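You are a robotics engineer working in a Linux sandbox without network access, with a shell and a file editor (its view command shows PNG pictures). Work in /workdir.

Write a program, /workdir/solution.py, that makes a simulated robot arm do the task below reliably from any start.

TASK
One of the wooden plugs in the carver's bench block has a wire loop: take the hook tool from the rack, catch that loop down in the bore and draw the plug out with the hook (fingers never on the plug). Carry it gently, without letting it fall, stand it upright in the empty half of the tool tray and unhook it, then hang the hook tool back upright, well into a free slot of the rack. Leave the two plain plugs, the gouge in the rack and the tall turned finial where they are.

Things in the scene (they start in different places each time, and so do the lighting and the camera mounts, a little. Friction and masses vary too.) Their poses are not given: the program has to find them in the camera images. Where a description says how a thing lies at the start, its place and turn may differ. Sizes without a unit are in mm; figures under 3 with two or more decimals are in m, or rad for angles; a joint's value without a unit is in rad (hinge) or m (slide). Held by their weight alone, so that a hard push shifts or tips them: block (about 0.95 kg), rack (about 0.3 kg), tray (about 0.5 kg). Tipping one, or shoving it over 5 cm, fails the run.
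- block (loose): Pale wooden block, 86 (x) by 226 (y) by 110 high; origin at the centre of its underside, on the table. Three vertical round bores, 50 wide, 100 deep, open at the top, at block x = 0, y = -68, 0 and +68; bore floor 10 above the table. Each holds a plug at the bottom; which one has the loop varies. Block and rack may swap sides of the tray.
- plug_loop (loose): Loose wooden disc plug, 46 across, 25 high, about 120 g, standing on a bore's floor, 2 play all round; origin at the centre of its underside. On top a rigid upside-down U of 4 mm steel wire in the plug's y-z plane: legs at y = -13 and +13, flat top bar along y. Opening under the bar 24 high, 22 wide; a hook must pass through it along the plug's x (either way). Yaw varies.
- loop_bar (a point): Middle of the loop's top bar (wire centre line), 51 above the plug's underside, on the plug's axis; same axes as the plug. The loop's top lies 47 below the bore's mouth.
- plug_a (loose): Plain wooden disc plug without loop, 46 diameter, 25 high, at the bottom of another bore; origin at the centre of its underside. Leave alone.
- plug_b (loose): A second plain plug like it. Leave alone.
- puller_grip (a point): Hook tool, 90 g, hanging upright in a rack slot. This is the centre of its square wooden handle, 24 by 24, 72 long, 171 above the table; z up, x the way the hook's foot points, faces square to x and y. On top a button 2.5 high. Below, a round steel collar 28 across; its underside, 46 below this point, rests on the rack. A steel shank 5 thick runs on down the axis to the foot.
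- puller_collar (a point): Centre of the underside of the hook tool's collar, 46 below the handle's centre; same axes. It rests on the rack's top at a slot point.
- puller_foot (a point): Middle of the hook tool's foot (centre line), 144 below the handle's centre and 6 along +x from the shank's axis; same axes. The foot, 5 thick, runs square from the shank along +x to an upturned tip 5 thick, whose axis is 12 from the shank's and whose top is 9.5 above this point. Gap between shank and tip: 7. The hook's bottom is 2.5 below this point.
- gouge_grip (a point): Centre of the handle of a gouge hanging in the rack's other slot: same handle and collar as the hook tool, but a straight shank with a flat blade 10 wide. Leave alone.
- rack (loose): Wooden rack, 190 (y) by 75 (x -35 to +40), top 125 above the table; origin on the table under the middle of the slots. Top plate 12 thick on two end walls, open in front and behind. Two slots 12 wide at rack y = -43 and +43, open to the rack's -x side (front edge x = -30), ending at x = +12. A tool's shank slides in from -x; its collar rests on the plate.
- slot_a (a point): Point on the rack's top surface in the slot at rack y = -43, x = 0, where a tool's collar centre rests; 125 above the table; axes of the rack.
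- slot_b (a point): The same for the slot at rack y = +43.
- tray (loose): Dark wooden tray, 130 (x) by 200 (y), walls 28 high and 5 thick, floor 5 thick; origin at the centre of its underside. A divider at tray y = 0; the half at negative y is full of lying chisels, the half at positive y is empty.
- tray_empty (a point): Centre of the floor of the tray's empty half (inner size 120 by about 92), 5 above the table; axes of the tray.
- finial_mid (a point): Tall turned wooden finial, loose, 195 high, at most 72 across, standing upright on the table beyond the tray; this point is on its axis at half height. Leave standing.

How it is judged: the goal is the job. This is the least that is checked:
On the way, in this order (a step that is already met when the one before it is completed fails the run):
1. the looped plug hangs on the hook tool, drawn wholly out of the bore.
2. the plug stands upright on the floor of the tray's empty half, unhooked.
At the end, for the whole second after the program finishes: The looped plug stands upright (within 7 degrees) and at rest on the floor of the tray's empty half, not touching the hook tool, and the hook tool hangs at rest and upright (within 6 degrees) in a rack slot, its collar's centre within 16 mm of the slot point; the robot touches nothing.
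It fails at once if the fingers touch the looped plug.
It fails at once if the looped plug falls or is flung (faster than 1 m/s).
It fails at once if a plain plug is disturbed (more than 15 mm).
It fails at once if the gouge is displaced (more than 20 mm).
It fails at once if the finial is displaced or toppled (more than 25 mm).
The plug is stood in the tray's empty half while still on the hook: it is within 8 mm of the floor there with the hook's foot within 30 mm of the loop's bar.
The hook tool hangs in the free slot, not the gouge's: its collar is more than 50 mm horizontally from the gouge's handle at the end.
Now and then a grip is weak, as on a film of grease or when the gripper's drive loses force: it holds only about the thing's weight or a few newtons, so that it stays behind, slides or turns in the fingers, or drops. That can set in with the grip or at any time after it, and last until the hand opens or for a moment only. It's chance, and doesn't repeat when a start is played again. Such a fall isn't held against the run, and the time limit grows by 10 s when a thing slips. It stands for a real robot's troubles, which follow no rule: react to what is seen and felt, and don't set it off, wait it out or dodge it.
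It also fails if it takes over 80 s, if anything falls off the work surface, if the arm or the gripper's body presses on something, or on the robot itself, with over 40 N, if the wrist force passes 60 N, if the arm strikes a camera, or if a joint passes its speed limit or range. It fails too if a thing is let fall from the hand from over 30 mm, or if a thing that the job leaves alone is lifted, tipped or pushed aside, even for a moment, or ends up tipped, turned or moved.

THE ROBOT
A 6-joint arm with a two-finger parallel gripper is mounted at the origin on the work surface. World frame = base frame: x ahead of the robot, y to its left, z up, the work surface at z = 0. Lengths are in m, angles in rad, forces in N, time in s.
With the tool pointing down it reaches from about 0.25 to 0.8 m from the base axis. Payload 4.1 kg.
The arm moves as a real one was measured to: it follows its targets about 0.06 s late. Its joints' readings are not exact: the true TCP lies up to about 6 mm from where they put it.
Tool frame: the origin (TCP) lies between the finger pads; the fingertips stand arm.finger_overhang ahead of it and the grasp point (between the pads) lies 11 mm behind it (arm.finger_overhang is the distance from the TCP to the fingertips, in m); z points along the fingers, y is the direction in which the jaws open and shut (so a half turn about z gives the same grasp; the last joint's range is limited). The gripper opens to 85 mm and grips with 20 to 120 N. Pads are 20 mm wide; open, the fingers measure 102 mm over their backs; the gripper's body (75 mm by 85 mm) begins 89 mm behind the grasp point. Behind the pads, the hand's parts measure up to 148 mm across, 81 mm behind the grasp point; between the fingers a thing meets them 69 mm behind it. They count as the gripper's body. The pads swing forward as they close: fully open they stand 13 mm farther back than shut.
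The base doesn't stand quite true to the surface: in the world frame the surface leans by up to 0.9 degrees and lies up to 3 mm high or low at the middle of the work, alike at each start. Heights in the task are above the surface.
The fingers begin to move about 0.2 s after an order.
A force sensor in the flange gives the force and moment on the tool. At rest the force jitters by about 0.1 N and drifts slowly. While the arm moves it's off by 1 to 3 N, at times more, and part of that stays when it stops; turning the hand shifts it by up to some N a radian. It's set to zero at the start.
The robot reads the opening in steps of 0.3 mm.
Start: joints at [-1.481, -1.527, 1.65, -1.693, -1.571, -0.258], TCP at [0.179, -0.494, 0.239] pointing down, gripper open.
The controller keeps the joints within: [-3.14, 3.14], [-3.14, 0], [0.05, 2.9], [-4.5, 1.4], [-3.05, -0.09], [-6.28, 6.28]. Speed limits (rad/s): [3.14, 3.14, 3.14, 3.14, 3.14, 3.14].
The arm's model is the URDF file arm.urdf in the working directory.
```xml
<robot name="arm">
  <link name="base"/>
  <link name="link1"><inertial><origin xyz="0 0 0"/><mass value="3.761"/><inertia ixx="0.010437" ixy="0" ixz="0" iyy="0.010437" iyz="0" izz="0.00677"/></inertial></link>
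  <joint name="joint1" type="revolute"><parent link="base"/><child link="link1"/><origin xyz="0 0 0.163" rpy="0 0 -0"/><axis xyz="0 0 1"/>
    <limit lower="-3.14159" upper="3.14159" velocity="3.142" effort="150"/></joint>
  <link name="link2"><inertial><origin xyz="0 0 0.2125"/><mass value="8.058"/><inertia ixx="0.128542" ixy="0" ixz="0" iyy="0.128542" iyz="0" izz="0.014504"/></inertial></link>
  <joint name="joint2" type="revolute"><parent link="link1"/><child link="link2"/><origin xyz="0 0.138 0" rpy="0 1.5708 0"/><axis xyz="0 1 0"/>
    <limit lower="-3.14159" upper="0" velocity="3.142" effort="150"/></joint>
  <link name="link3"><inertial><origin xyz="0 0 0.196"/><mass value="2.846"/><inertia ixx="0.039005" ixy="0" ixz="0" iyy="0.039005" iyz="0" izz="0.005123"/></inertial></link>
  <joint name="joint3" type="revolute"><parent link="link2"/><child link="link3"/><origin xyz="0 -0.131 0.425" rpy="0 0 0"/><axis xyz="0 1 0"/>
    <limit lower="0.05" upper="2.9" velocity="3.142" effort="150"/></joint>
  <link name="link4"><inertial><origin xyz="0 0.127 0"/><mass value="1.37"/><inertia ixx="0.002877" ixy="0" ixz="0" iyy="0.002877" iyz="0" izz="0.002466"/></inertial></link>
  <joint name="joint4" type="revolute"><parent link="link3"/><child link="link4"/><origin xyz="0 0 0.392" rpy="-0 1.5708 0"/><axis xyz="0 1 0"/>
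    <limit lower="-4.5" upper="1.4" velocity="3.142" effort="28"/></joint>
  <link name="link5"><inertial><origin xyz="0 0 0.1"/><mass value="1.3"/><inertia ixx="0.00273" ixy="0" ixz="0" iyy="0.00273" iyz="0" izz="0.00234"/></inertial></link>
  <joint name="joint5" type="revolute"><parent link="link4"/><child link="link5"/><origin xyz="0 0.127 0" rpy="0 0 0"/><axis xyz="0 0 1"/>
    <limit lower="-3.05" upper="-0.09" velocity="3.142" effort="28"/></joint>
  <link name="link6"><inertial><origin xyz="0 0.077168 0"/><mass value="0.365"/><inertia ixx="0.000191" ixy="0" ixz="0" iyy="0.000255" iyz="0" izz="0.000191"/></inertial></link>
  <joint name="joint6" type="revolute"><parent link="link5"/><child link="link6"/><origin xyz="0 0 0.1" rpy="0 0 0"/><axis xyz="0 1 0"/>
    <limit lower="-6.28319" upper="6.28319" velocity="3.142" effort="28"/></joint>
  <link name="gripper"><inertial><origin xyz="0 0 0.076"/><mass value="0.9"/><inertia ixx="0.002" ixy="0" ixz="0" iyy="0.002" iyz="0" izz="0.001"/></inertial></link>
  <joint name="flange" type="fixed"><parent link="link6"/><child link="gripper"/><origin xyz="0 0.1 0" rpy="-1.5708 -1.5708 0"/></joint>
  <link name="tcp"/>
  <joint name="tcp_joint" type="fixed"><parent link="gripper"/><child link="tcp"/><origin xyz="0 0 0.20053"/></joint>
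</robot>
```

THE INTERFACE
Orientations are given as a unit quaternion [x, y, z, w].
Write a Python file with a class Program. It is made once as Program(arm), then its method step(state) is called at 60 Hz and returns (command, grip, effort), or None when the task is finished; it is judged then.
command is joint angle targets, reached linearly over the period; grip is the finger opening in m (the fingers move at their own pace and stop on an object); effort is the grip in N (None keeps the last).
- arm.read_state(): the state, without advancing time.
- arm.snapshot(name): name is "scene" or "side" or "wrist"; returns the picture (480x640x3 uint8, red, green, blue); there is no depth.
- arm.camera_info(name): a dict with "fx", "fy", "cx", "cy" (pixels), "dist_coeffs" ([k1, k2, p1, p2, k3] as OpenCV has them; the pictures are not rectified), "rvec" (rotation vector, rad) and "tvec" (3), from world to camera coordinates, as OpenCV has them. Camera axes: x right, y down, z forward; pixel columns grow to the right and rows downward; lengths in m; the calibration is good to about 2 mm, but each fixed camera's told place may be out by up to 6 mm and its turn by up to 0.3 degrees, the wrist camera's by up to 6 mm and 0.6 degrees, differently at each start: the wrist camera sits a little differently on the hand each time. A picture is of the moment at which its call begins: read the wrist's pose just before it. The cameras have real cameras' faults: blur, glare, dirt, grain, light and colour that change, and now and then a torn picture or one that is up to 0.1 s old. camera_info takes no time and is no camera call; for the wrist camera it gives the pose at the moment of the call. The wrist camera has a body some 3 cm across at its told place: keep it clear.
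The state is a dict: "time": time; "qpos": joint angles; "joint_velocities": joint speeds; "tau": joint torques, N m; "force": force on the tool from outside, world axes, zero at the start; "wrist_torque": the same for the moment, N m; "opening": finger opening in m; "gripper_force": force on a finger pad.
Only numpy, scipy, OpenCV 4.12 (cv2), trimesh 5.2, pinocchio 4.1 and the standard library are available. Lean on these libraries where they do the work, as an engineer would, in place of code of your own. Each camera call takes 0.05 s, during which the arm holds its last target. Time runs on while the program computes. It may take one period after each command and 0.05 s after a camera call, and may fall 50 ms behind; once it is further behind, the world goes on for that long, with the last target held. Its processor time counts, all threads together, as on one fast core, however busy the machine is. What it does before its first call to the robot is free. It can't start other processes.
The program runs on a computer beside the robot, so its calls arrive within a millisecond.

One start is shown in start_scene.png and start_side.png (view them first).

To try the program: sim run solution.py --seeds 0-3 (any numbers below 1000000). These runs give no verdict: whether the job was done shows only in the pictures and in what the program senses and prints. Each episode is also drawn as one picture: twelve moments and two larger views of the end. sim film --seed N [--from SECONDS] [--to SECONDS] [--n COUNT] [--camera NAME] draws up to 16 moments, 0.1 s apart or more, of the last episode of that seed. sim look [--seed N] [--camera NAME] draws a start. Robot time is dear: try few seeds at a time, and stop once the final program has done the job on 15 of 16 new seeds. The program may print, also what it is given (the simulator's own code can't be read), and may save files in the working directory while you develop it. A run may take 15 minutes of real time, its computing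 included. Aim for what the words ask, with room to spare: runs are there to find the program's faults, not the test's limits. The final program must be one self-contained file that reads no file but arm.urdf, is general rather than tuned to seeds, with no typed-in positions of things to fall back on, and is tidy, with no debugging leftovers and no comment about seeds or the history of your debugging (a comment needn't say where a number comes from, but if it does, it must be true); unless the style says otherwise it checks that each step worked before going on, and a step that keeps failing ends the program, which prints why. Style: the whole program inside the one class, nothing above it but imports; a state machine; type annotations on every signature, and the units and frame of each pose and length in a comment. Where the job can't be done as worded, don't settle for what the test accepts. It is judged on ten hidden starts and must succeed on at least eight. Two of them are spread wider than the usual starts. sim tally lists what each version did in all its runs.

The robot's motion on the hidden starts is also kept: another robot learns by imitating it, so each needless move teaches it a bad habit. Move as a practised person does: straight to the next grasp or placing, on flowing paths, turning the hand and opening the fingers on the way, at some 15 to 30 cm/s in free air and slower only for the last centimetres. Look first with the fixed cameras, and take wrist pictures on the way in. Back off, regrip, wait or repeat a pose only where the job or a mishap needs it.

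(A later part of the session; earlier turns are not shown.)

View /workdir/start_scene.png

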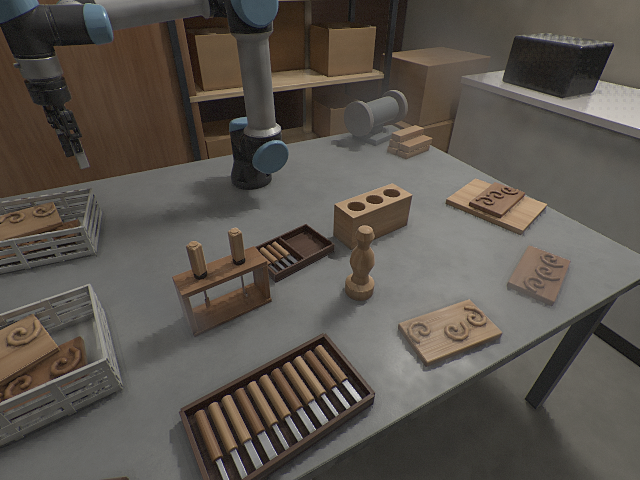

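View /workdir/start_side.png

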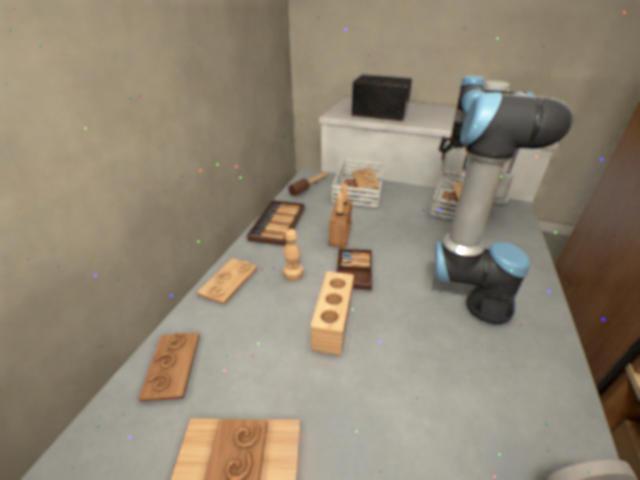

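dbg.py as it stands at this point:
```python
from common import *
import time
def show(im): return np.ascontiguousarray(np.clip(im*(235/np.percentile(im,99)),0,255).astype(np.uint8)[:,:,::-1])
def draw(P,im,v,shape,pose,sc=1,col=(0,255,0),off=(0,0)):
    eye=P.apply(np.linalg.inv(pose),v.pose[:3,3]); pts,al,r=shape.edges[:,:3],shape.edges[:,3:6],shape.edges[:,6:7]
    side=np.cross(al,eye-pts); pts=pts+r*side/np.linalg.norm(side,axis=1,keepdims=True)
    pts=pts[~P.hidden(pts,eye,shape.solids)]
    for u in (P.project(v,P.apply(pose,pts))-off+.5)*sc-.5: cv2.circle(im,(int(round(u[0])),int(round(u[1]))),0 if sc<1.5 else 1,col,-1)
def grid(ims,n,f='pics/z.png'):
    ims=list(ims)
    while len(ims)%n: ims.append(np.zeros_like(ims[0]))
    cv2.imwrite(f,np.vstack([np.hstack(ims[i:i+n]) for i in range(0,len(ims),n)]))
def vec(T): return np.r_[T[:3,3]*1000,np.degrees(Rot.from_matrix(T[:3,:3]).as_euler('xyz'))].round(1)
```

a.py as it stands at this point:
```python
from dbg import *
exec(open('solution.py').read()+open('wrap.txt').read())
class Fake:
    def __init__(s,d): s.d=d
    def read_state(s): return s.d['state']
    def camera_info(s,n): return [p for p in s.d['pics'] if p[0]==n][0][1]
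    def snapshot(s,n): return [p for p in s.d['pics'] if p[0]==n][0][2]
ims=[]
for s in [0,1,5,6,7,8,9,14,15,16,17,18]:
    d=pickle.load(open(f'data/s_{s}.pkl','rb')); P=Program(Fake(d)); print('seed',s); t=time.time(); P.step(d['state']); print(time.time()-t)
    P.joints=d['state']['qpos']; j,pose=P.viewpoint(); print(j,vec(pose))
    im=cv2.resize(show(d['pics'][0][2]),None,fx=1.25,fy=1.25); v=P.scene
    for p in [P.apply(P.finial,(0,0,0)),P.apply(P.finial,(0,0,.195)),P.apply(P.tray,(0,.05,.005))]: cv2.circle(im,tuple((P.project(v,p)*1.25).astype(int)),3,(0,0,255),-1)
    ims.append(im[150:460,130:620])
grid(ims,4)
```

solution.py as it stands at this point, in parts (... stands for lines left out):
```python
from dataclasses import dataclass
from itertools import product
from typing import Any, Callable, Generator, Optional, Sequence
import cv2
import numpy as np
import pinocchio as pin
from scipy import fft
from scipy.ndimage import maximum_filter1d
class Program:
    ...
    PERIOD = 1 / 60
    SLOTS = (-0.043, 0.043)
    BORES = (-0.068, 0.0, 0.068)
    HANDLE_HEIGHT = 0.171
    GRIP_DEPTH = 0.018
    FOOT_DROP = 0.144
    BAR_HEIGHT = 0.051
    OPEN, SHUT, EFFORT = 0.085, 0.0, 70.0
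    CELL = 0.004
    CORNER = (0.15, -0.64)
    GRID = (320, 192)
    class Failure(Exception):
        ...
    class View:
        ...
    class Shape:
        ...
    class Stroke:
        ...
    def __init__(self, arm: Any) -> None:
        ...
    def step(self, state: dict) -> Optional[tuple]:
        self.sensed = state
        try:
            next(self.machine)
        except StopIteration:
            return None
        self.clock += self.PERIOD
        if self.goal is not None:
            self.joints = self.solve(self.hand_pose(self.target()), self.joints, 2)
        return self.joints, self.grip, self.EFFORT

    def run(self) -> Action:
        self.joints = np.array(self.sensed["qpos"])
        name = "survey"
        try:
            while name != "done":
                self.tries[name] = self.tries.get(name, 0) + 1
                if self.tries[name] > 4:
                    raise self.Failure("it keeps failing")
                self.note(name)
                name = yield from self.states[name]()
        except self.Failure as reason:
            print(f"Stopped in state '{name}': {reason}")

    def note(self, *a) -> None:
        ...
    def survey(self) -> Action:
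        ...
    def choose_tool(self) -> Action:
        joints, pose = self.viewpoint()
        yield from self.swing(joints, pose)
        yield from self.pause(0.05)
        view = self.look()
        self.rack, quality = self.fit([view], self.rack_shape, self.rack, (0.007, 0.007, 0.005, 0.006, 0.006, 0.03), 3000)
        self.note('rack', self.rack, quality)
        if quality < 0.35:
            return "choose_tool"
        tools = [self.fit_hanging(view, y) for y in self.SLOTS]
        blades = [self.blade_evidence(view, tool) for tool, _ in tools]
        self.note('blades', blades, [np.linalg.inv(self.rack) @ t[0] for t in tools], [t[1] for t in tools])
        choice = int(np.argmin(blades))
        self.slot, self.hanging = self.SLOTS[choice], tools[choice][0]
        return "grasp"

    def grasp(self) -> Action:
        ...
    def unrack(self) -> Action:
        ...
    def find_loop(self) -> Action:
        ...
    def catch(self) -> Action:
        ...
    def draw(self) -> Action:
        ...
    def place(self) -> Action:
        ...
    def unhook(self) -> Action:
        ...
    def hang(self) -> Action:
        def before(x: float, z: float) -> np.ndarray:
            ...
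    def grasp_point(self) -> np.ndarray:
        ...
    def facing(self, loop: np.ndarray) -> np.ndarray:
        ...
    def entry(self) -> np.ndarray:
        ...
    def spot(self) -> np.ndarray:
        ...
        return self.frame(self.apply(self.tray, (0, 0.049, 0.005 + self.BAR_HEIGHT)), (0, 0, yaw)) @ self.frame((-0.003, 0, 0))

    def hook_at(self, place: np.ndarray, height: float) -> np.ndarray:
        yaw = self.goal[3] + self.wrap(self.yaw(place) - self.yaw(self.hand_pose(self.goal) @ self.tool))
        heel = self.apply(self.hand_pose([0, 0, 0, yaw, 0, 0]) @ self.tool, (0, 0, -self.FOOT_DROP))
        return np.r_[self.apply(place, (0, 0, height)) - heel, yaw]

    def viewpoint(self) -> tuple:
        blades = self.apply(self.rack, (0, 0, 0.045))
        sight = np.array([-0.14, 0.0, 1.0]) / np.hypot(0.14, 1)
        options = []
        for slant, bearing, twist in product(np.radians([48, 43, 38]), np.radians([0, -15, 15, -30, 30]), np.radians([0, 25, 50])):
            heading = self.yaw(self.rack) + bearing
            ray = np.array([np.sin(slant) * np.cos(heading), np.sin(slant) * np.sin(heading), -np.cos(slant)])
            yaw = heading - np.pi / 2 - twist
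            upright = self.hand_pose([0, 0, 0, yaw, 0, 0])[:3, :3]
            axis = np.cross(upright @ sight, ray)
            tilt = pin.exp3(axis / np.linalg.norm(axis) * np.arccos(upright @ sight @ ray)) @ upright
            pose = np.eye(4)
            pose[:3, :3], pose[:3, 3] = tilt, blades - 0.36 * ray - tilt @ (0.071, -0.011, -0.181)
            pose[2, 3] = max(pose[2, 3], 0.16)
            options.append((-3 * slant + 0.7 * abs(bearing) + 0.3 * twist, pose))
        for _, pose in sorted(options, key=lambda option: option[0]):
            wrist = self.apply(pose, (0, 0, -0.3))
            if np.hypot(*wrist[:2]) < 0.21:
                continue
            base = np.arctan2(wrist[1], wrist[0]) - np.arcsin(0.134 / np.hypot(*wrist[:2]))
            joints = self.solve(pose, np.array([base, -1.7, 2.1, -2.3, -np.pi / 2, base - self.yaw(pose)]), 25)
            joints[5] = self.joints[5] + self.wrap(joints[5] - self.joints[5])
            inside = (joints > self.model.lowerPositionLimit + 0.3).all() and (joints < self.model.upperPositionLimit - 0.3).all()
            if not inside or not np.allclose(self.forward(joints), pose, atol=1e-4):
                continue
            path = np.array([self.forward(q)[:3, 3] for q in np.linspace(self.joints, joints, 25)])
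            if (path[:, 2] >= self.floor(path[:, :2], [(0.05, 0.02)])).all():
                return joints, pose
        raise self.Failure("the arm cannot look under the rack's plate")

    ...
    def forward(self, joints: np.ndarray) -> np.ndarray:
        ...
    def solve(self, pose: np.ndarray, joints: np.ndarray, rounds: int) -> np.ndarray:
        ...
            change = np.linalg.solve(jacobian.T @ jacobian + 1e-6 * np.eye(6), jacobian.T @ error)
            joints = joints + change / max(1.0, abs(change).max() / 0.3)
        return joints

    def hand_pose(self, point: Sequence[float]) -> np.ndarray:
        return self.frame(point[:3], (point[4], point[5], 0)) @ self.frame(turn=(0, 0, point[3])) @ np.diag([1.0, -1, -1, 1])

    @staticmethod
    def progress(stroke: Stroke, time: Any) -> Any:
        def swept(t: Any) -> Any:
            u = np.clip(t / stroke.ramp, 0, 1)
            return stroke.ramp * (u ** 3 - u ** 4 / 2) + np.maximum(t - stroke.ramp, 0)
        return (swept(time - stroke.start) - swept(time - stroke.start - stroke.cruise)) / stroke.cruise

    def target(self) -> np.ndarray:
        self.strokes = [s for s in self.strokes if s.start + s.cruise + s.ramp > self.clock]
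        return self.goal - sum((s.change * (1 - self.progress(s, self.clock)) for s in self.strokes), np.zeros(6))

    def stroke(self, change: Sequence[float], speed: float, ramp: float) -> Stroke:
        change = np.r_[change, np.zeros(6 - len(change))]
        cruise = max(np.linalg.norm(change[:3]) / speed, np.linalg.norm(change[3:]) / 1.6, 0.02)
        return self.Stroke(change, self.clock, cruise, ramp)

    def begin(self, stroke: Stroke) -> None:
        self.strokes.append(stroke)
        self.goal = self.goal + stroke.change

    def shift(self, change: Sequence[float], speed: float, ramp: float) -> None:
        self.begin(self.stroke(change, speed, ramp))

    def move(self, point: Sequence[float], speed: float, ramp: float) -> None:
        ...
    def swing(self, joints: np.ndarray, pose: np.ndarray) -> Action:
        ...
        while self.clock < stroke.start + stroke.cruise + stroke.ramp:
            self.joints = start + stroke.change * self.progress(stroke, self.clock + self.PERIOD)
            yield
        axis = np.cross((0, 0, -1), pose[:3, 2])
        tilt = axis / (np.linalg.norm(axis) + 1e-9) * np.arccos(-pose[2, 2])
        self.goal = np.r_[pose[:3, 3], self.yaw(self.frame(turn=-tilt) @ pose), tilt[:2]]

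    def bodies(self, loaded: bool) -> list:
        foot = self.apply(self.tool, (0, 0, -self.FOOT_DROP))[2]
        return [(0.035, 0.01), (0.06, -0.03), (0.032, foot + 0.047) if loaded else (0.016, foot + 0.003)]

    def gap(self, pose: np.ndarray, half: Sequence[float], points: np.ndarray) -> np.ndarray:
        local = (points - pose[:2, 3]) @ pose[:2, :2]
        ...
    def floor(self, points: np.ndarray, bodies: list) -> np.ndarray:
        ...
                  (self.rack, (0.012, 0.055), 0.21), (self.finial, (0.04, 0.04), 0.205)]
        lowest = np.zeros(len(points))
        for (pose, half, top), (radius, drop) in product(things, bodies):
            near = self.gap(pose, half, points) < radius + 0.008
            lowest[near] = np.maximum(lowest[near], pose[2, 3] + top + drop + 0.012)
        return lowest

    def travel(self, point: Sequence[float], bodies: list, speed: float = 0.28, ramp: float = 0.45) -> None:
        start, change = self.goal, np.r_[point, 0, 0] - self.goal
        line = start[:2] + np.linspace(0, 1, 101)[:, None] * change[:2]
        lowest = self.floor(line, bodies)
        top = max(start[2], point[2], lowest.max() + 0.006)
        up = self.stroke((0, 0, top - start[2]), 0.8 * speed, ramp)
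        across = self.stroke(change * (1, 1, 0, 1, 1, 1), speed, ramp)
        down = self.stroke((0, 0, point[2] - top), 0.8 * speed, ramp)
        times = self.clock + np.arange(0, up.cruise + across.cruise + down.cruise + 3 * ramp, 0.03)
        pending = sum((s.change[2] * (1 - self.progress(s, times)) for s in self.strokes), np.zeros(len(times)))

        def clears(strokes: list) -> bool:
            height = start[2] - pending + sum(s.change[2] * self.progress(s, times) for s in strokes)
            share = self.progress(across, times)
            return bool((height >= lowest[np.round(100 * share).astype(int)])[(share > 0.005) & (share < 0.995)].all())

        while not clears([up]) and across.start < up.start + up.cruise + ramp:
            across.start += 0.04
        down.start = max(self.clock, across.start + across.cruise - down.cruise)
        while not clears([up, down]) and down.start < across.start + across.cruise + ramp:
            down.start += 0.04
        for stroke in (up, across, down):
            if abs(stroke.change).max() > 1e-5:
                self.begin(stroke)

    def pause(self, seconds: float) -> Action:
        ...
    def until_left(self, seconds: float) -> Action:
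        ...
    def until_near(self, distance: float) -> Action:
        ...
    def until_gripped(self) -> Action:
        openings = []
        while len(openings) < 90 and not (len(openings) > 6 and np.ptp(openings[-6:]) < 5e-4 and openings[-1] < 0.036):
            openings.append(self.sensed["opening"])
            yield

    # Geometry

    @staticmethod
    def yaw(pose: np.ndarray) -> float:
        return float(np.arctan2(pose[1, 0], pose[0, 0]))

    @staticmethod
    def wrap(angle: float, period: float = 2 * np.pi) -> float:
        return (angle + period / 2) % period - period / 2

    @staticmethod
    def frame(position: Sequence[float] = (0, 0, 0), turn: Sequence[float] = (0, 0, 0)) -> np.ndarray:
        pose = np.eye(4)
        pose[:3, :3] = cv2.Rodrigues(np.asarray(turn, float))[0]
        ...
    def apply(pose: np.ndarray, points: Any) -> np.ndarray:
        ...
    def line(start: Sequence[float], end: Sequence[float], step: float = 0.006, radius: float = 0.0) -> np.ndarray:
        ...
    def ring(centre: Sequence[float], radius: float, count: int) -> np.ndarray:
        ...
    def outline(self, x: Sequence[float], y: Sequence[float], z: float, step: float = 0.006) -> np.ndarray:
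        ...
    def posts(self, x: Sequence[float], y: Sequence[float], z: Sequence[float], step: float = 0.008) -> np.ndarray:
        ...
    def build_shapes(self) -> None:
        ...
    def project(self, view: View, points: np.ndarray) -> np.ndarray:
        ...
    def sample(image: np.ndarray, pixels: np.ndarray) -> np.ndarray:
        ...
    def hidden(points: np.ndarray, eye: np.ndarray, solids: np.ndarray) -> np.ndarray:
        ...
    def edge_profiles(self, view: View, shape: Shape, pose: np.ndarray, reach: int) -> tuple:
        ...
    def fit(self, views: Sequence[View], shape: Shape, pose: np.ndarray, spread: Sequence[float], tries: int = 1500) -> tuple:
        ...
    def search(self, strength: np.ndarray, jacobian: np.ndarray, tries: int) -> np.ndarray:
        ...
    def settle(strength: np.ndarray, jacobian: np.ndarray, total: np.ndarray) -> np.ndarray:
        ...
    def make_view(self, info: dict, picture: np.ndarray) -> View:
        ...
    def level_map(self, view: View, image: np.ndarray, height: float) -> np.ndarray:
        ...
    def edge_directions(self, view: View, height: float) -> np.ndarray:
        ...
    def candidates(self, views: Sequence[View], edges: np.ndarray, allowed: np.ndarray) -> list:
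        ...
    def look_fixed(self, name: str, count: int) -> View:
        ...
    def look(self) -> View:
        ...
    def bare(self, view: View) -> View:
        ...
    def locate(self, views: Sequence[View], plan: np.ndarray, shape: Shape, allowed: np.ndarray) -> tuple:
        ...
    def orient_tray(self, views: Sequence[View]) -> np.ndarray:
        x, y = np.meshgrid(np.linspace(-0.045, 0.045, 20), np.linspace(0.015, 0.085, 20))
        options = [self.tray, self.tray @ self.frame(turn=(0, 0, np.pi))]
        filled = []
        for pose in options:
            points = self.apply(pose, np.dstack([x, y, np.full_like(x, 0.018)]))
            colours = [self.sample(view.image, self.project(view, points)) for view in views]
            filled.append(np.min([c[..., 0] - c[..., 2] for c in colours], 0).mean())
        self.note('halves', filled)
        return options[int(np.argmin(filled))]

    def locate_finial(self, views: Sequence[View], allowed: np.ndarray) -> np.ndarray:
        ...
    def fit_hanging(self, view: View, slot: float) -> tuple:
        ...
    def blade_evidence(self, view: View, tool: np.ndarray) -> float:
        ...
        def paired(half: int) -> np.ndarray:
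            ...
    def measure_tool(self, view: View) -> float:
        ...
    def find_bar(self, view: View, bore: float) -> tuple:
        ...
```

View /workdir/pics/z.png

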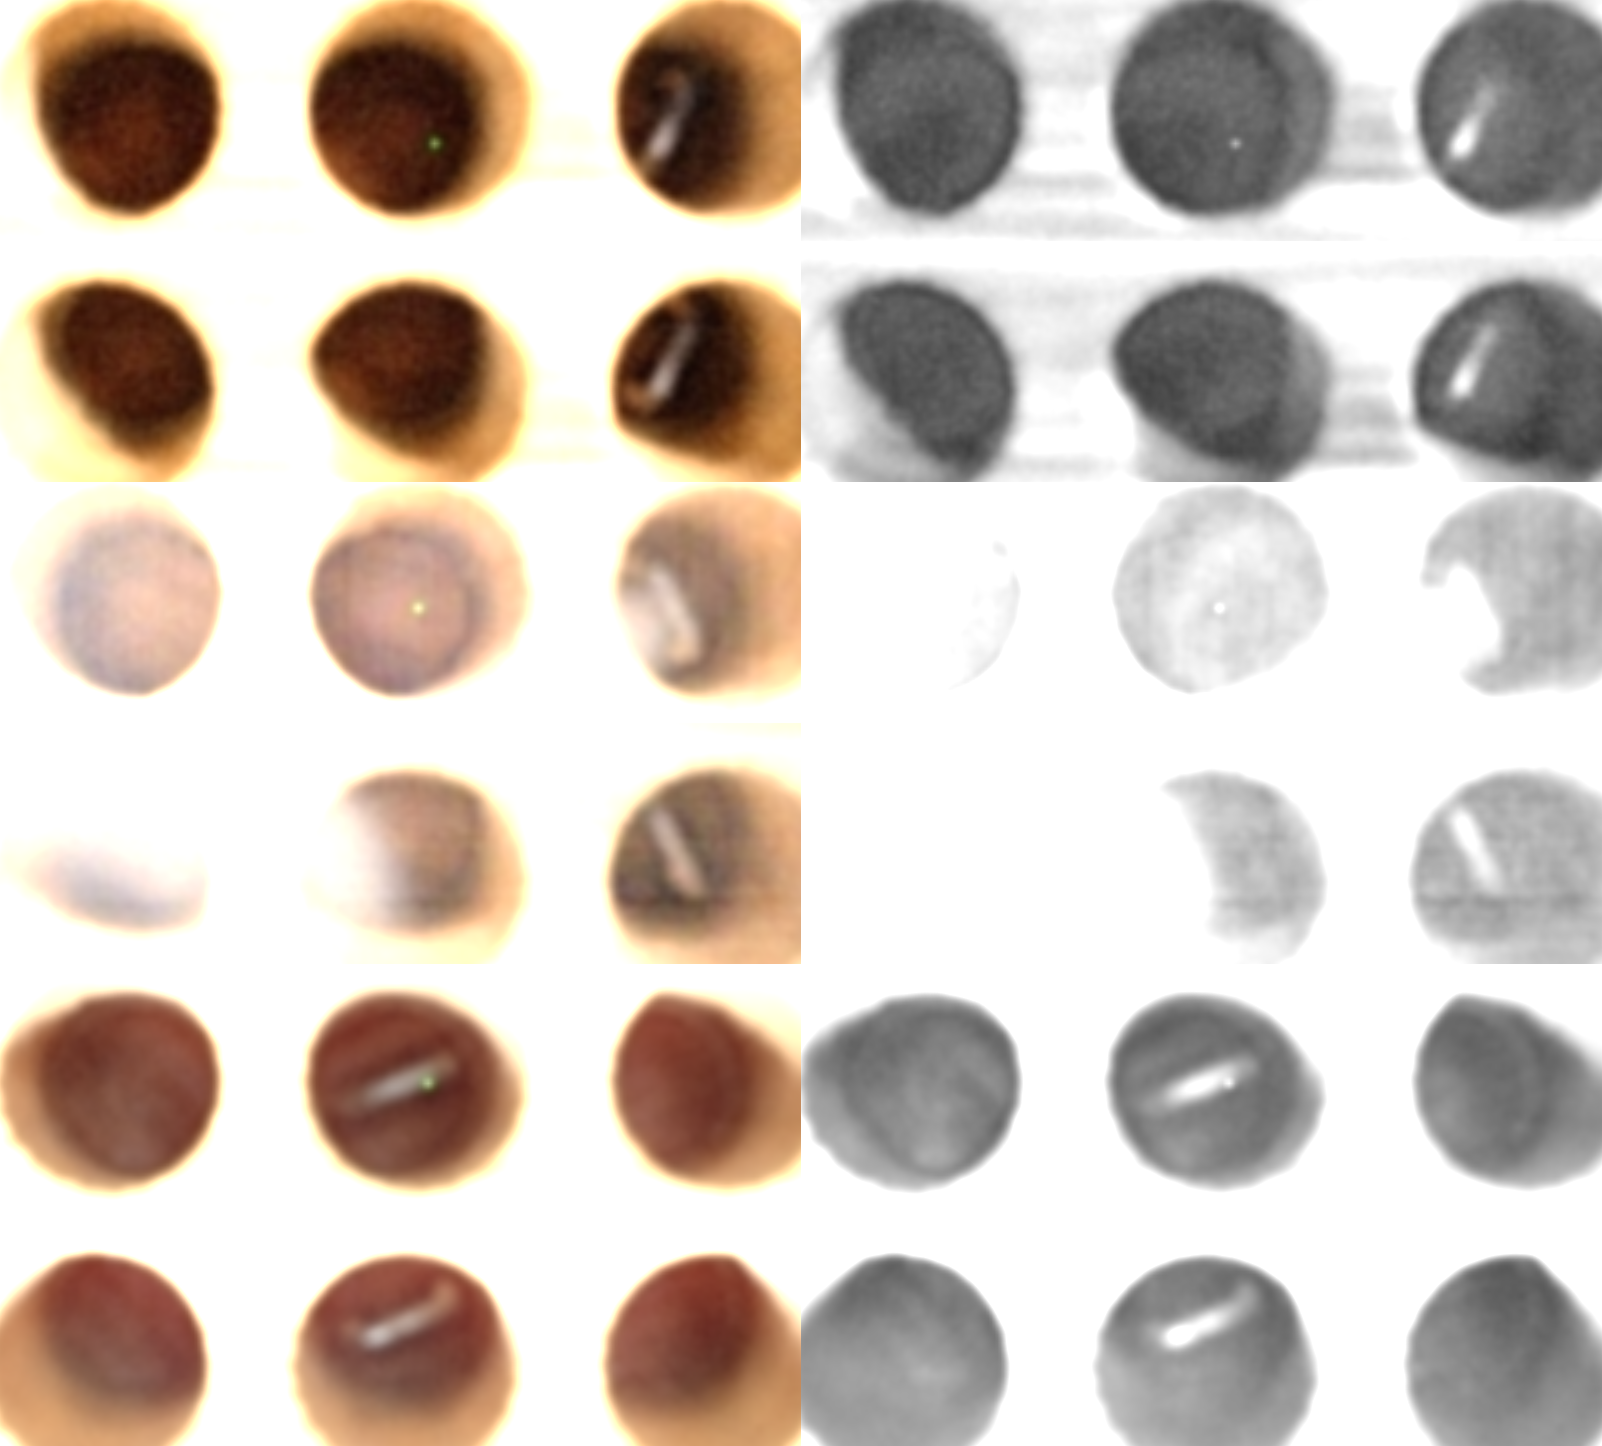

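```bash
cd /workdir; rm data/tmp_*; cat > fake.py <<'E'
from dbg import *
exec(open('solution.py').read())
class Fake:
    def __init__(s,d): s.d=d; s.finger_overhang=0.008
    def read_state(s): return s.d['state'] if 'state' in s.d else s.d['pics'][0][3]
    def camera_info(s,n): return [p for p in s.d['pics'] if p[0]==n][0][1]
    def snapshot(s,n): return [p for p in s.d['pics'] if p[0]==n][0][2]
def surveyed(f):
    d=pickle.load(open(f,'rb')); a=Fake(d); P=Program(a); P.sensed=a.read_state(); P.joints=P.sensed['qpos']
    for _ in P.survey(): pass
    return P,d
E
cat > a.py <<'E'
from fake import *
P,d=surveyed('data/s_0.pkl')
f=P.floor
def fl(p,b):
    r=f(p,b); print(r.round(2)); return r
P.floor=fl
so=P.solve
def sv(pose,j,n):
    r=so(pose,j,n); print(vec(pose),j,r, [round(P.forward(q)[2,3],2) for q in np.linspace(P.joints,r,7)]); return r
P.solve=sv
P.viewpoint()
E
python3 a.py 2>&1 | head -12
```

```text
[ 518.2  317.4  160.  -132.1   -2.7 -120.9] [ 0.6788 -1.7     2.1    -2.3    -1.5708  2.7895] [ 0.6795 -1.2623  1.9175 -2.5517 -2.3575  2.633 ] [np.float64(0.24), np.float64(0.21), np.float64(0.19), np.float64(0.18), np.float64(0.17), np.float64(0.16), np.float64(0.16)]
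[0.   0.   0.   0.   0.   0.   0.   0.   0.   0.15 0.15 0.15 0.15 0.15 0.   0.24 0.24 0.24 0.24 0.24 0.24 0.24 0.24 0.   0.  ]
[ 530.2  311.5  168.7 -137.4   14.8 -138.1] [ 0.6336 -1.7     2.1    -2.3    -1.5708  3.0441] [ 0.6342 -1.288   1.8901 -2.5134 -2.2865  3.0174] [np.float64(0.24), np.float64(0.22), np.float64(0.2), np.float64(0.18), np.float64(0.17), np.float64(0.17), np.float64(0.17)]
[0.   0.   0.   0.   0.   0.   0.   0.   0.   0.15 0.15 0.15 0.15 0.15 0.   0.24 0.24 0.24 0.24 0.24 0.24 0.24 0.24 0.16 0.  ]
[ 545.9  341.3  160.  -132.1   -2.7 -135.9] [ 0.6972 -1.7     2.1    -2.3    -1.5708  3.0696] [ 0.6978 -1.1161  1.6133 -2.1    -2.4082  3.035 ] [np.float64(0.24), np.float64(0.22), np.float64(0.2), np.float64(0.18), np.float64(0.17), np.float64(0.16), np.float64(0.16)]
[0.   0.   0.   0.   0.   0.   0.   0.   0.   0.15 0.15 0.15 0.15 0.15 0.   0.24 0.24 0.24 0.24 0.16 0.24 0.24 0.24 0.16 0.  ]
[ 497.6  287.1  160.  -132.1   -2.7 -105.9] [ 0.5987 -1.7     2.1    -2.3    -1.5708  2.4476] [ 0.5994 -1.3908  2.1716 -2.9439 -2.2035  2.2282] [np.float64(0.24), np.float64(0.21), np.float64(0.19), np.float64(0.17), np.float64(0.16), np.float64(0.16), np.float64(0.16)]
[0.   0.   0.   0.   0.   0.   0.   0.   0.   0.15 0.15 0.15 0.15 0.15 0.   0.24 0.24 0.24 0.24 0.24 0.24 0.24 0.16 0.06 0.  ]
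[ 527.1  313.6  164.9 -137.    -3.7 -120.4] [ 0.6339 -1.7     2.1    -2.3    -1.5708  2.7348] [ 0.6346 -1.2848  1.8692 -2.4561 -2.2724  2.5992] [np.float64(0.24), np.float64(0.22), np.float64(0.2), np.float64(0.18), np.float64(0.17), np.float64(0.17), np.float64(0.16)]
[0.   0.   0.   0.   0.   0.   0.   0.   0.   0.15 0.15 0.15 0.15 0.15 0.   0.24 0.24 0.24 0.24 0.24 0.24 0.24 0.24 0.16 0.  ]
[ 537.5  299.1  181.6 -148.5   29.3 -158.6] [ 0.5808 -1.7     2.1    -2.3    -1.5708  3.3486] [ 0.5814 -1.3368  1.8981 -2.5161 -2.21    3.3675] [np.float64(0.24), np.float64(0.22), np.float64(0.2), np.float64(0.19), np.float64(0.18), np.float64(0.18), np.float64(0.18)]
[0.   0.   0.   0.   0.   0.   0.   0.   0.   0.15 0.15 0.15 0.15 0.15 0.15 0.   0.24 0.24 0.24 0.24 0.24 0.24 0.24 0.16 0.  ]
```

```bash
cd /workdir; python3 - <<'E'
s=open('solution.py').read()
def cut(s,a,b,new):
    i=s.index(a); j=s.index(b,i); return s[:i]+new+s[j:]
s=cut(s,"    def viewpoint","    # Motion",'''    def route_to_viewpoint(self) -> list:
        blades = self.apply(self.rack, (0, 0, 0.045))
        sight = np.array([-0.14, 0.0, 1.0]) / np.hypot(0.14, 1)
        options = product(np.radians([48, 43, 38]), np.radians([0, -15, 15, -30, 30]), np.radians([0, 25, 50]))
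        for slant, bearing, twist in sorted(options, key=lambda o: -3 * o[0] + 0.7 * abs(o[1]) + 0.3 * o[2]):
            heading = self.yaw(self.rack) + bearing
            ray = np.array([np.sin(slant) * np.cos(heading), np.sin(slant) * np.sin(heading), -np.cos(slant)])
            upright = self.hand_pose([0, 0, 0, heading - np.pi / 2 - twist, 0, 0])[:3, :3]
            turn = self.turn_between(upright @ sight, ray)
            axes = pin.exp3(turn) @ upright
            position = blades - 0.36 * ray - axes @ (0.071, -0.011, -0.181)
            position[2] = max(position[2], 0.16)
            tilt = self.turn_between((0, 0, -1), axes[:, 2])
            yaw = self.goal[3] + self.wrap(self.yaw(pin.exp3(-tilt) @ axes) - self.goal[3])
            point = np.r_[position, yaw, tilt[:2]]
            if np.hypot(*(position - 0.3 * axes[:, 2])[:2]) < 0.23:
                continue
            for bow in (0.0, 0.05, 0.1):
                strokes = self.route(point, [(0.055, 0.02)], bow=bow)
                if self.comfortable(strokes):
                    return strokes
        raise self.Failure("the arm cannot look under the rack's plate")

    def comfortable(self, strokes: list) -> bool:
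        joints = self.joints
        end = max(s.start + s.cruise + s.ramp for s in strokes)
        for time in np.arange(self.clock, end + 0.12, 0.12):
            point = self.goal + sum(s.change * self.progress(s, time) for s in strokes)
            before, joints = joints, self.solve(self.hand_pose(point), joints, 2)
            margin = np.minimum(joints - self.model.lowerPositionLimit, self.model.upperPositionLimit - joints)
            if margin.min() < 0.25 or abs(joints - before).max() > 0.12 * 2.2:
                return False
        return True

''')
s=cut(s,"    def swing","    def bodies","")
s=cut(s,"    def travel","    def pause",'''    def route(self, point: Sequence[float], bodies: list, speed: float = 0.28, ramp: float = 0.45, bow: float = 0.0) -> list:
        start = self.goal
        change = np.r_[point, np.zeros(6 - len(point))] - start
        across = self.stroke(change * (1, 1, 0, 1, 1, 1), speed, ramp)
        across.change[4:] = 0
        leaning = min(across.cruise, np.linalg.norm(change[4:]) / 0.8 + 0.02)
        level = [across, self.Stroke(change * (0, 0, 0, 0, 1, 1), self.clock + across.cruise - leaning, leaning, ramp)]
        if bow:
            outward = np.r_[start[:2] + change[:2] / 2, 0, 0, 0, 0]
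            outward *= bow / np.linalg.norm(outward)
            level += [self.Stroke(sign * outward, self.clock + delay * across.cruise, across.cruise / 2, ramp)
                      for sign, delay in ((1, 0), (-1, 0.5))]
        times = self.clock + np.linspace(0, across.cruise + ramp, 80)[4:-4]
        lowest = self.floor(start[:2] + sum(np.outer(self.progress(s, times), s.change[:2]) for s in level), bodies)
        top = max(start[2], point[2], lowest.max() + 0.006)
        up, down = (self.stroke((0, 0, rise), 0.8 * speed, ramp) for rise in (top - start[2], point[2] - top))

        def clears(strokes: list, delay: float) -> bool:
            height = start[2] + sum(s.change[2] * self.progress(s, times + delay) for s in strokes)
            height -= sum(s.change[2] * (1 - self.progress(s, times + delay)) for s in self.strokes)
            return bool((height >= lowest).all())

        delay = 0.0
        while not clears([up], delay) and delay < up.cruise + ramp:
            delay += 0.04
        for stroke in level:
            stroke.start += delay
        down.start = max(self.clock, across.start + across.cruise - down.cruise)
        while not clears([up, down], delay) and down.start < across.start + across.cruise + ramp:
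            down.start += 0.04
        return [s for s in (up, *level, down) if abs(s.change).max() > 1e-5]

''')
s=s.replace('''    def begin(self, stroke: Stroke) -> None:
        self.strokes.append(stroke)
        self.goal = self.goal + stroke.change''','''    def begin(self, strokes: list) -> None:
        self.strokes += strokes
        self.goal = self.goal + sum(s.change for s in strokes)''').replace("self.begin(self.stroke(change, speed, ramp))","self.begin([self.stroke(change, speed, ramp)])")
import re
s=re.sub(r"self\.travel\((.*)\)\n",r"self.begin(self.route(\1))\n",s)
s=s.replace('''        joints, pose = self.viewpoint()
        yield from self.swing(joints, pose)
        yield from self.pause(0.05)
''','''        self.begin(self.route_to_viewpoint())
        yield from self.until_left(0)
''')
s=s.replace('''        if self.goal is not None:
            self.joints = self.solve''','''        self.joints = self.solve''')
s=s.replace('''        name = "survey"
''','''        start = self.forward(self.joints)
        self.goal = np.r_[start[:3, 3], self.yaw(start), self.turn_between((0, 0, -1), start[:3, 2])[:2]]
        name = "survey"
''')
s=s.replace('''    @staticmethod
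    def wrap''','''    @staticmethod
    def turn_between(source: Sequence[float], result: Sequence[float]) -> np.ndarray:
        axis = np.cross(source, result)
        return axis / (np.linalg.norm(axis) + 1e-12) * np.arctan2(np.linalg.norm(axis), np.dot(source, result))

    @staticmethod
    def wrap''')
s=cut(s,"            colours = [self.sample(view.image, self.project(view, points)) for view in views]","        self.note('halves'","""            stripes = [np.log(self.sample(view.image, self.project(view, points)).mean(2) + 0.1) for view in views]
            filled.append(np.median(abs(np.diff(stripes[0][::2] if False else stripes[0], axis=0))))
""") if False else s
open('solution.py','w').write(s)
E
cat > a.py <<'E'
from fake import *
ims=[]
for s in [0,1,5,6,7,8,9,14,15,16,17,18]:
    P,d=surveyed(f'data/s_{s}.pkl'); T=P.forward(P.joints); P.goal=np.r_[T[:3,3],P.yaw(T),0,0]
    t=time.time(); S=P.route_to_viewpoint(); t=time.time()-t
    g=P.goal+sum(k.change for k in S); H=P.hand_pose(g); c=P.apply(np.linalg.inv(P.rack)@H,(.071,-.011,-.181))
    print(s,vec(P.rack)[[0,1,5]],g,len(S),'slant',np.degrees(np.arctan2(np.hypot(*c[:2]),c[2]-.045)).round(),'az',np.degrees(np.arctan2(-c[1],-c[0])).round(),round(t,3),max(k.start+k.cruise+k.ramp for k in S))
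    V=[P.scene,P.look_fixed('side',1)]; x, y = np.meshgrid(np.linspace(-0.045, 0.045, 24), np.linspace(0.015, 0.085, 24))
    for pose in (P.tray,P.tray@P.frame(turn=(0,0,np.pi))):
        C=[P.sample(v.image,P.project(v,P.apply(pose,np.dstack([x,y,0*x+.018])))) for v in V]
        L=[np.log(c.mean(2)+.1) for c in C]
        print('    ',[np.median(abs(l[2:]-l[:-2])).round(3) for l in L],np.mean(np.min([c.mean(2) for c in C],0)).round(2))
    im=cv2.resize(show(d['pics'][0][2]),None,fx=1.25,fy=1.25); v=P.scene
    for p in [P.apply(P.finial,(0,0,0)),P.apply(P.finial,(0,0,.195)),P.apply(P.tray,(0,.05,.005))]: cv2.circle(im,tuple((P.project(v,p)*1.25).astype(int)),3,(0,0,255),-1)
    ims.append(im[150:460,130:620])
grid(ims,4)
E
python3 a.py
```

View /workdir/pics/z.png

```text
0 [622.8 224.1 -22.6] [ 0.5182  0.3174  0.16   -2.0897 -0.4608 -0.6997] 3 slant 47.0 az 0.0 0.006 3.5893465429518234
     [np.float32(0.062), np.float32(0.024)] 0.49
     [np.float32(0.254), np.float32(0.06)] 0.86
1 [ 421.9 -231.6   28.8] [ 0.2837 -0.2553  0.16   -1.1921  0.2597 -0.7966] 3 slant 47.0 az 0.0 0.005 1.379670895719681
     [np.float32(0.018), np.float32(0.032)] 0.44
     [np.float32(0.239), np.float32(0.07)] 0.79
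5 [ 567.8 -343.6   13.6] [ 0.4282 -0.3304  0.16   -1.4565  0.0425 -0.8368] 3 slant 48.0 az 0.0 0.003 1.5141445540001408
     [np.float32(0.03), np.float32(0.054)] 0.51
     [np.float32(0.333), np.float32(0.045)] 0.74
6 [621.  186.1 -29.8] [ 0.5287  0.2916  0.16   -2.2139 -0.544  -0.6373] 3 slant 47.0 az 0.0 0.007 3.5198495602696473
     [np.float32(0.014), np.float32(0.019)] 0.48
     [np.float32(0.303), np.float32(0.086)] 0.8
7 [ 409.2 -259.1  -14.2] [ 0.2693 -0.2511  0.16   -1.4183  0.0745 -0.8345] 3 slant 48.0 az 30.0 0.009 1.3739405038347303
     [np.float32(0.014), np.float32(0.05)] 0.5
     [np.float32(0.348), np.float32(0.042)] 0.75
8 [448.9 326.6  14.8] [ 0.3091  0.3371  0.16   -1.4367  0.0591 -0.8358] 3 slant 46.0 az 0.0 0.007 3.452745468787798
     [np.float32(0.402), np.float32(0.063)] 0.72
     [np.float32(0.015), np.float32(0.032)] 0.61
9 [ 441.9 -384.4  -18.4] [ 0.343  -0.3041  0.1687 -2.4374 -0.3707 -0.6856] 3 slant 48.0 az 0.0 0.015 1.3518973146883224
     [np.float32(0.022), np.float32(0.014)] 0.42
     [np.float32(0.493), np.float32(0.051)] 0.68
14 [ 584.5 -176.    42. ] [ 0.4553 -0.2306  0.16   -0.9616  0.4349 -0.7162] 3 slant 48.0 az 0.0 0.004 1.8126495881731335
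     [np.float32(0.025), np.float32(0.028)] 0.56
     [np.float32(0.2), np.float32(0.063)] 0.8
15 [467. 267. -25.] [ 0.3664  0.3646  0.16   -2.1318 -0.4899 -0.6797] 3 slant 47.0 az 0.0 0.007 3.5870536152865555
     [np.float32(0.233), np.float32(0.044)] 0.84
     [np.float32(0.038), np.float32(0.052)] 0.59
16 [ 420.5 -223.    -7. ] [ 0.2806 -0.2326  0.16   -1.2931  0.1781 -0.8187] 3 slant 47.0 az 30.0 0.011 1.4503194102406916
     [np.float32(0.007), np.float32(0.024)] 0.68
     [np.float32(0.183), np.float32(0.051)] 0.82
17 [559.9 325.7 -15. ] [ 0.4438  0.4043  0.16   -1.9571 -0.3643 -0.7545] 3 slant 47.0 az 0.0 0.01 3.7931870070445375
     [np.float32(0.011), np.float32(0.018)] 0.56
     [np.float32(0.168), np.float32(0.064)] 0.76
18 [ 458.7 -405.3  -47.7] [ 0.4034 -0.2765  0.16   -2.527  -0.7138 -0.4387] 3 slant 46.0 az 0.0 0.004 1.5652029901437912
     [np.float32(0.023), np.float32(0.039)] 0.39
     [np.float32(0.313), np.float32(0.027)] 0.5
```

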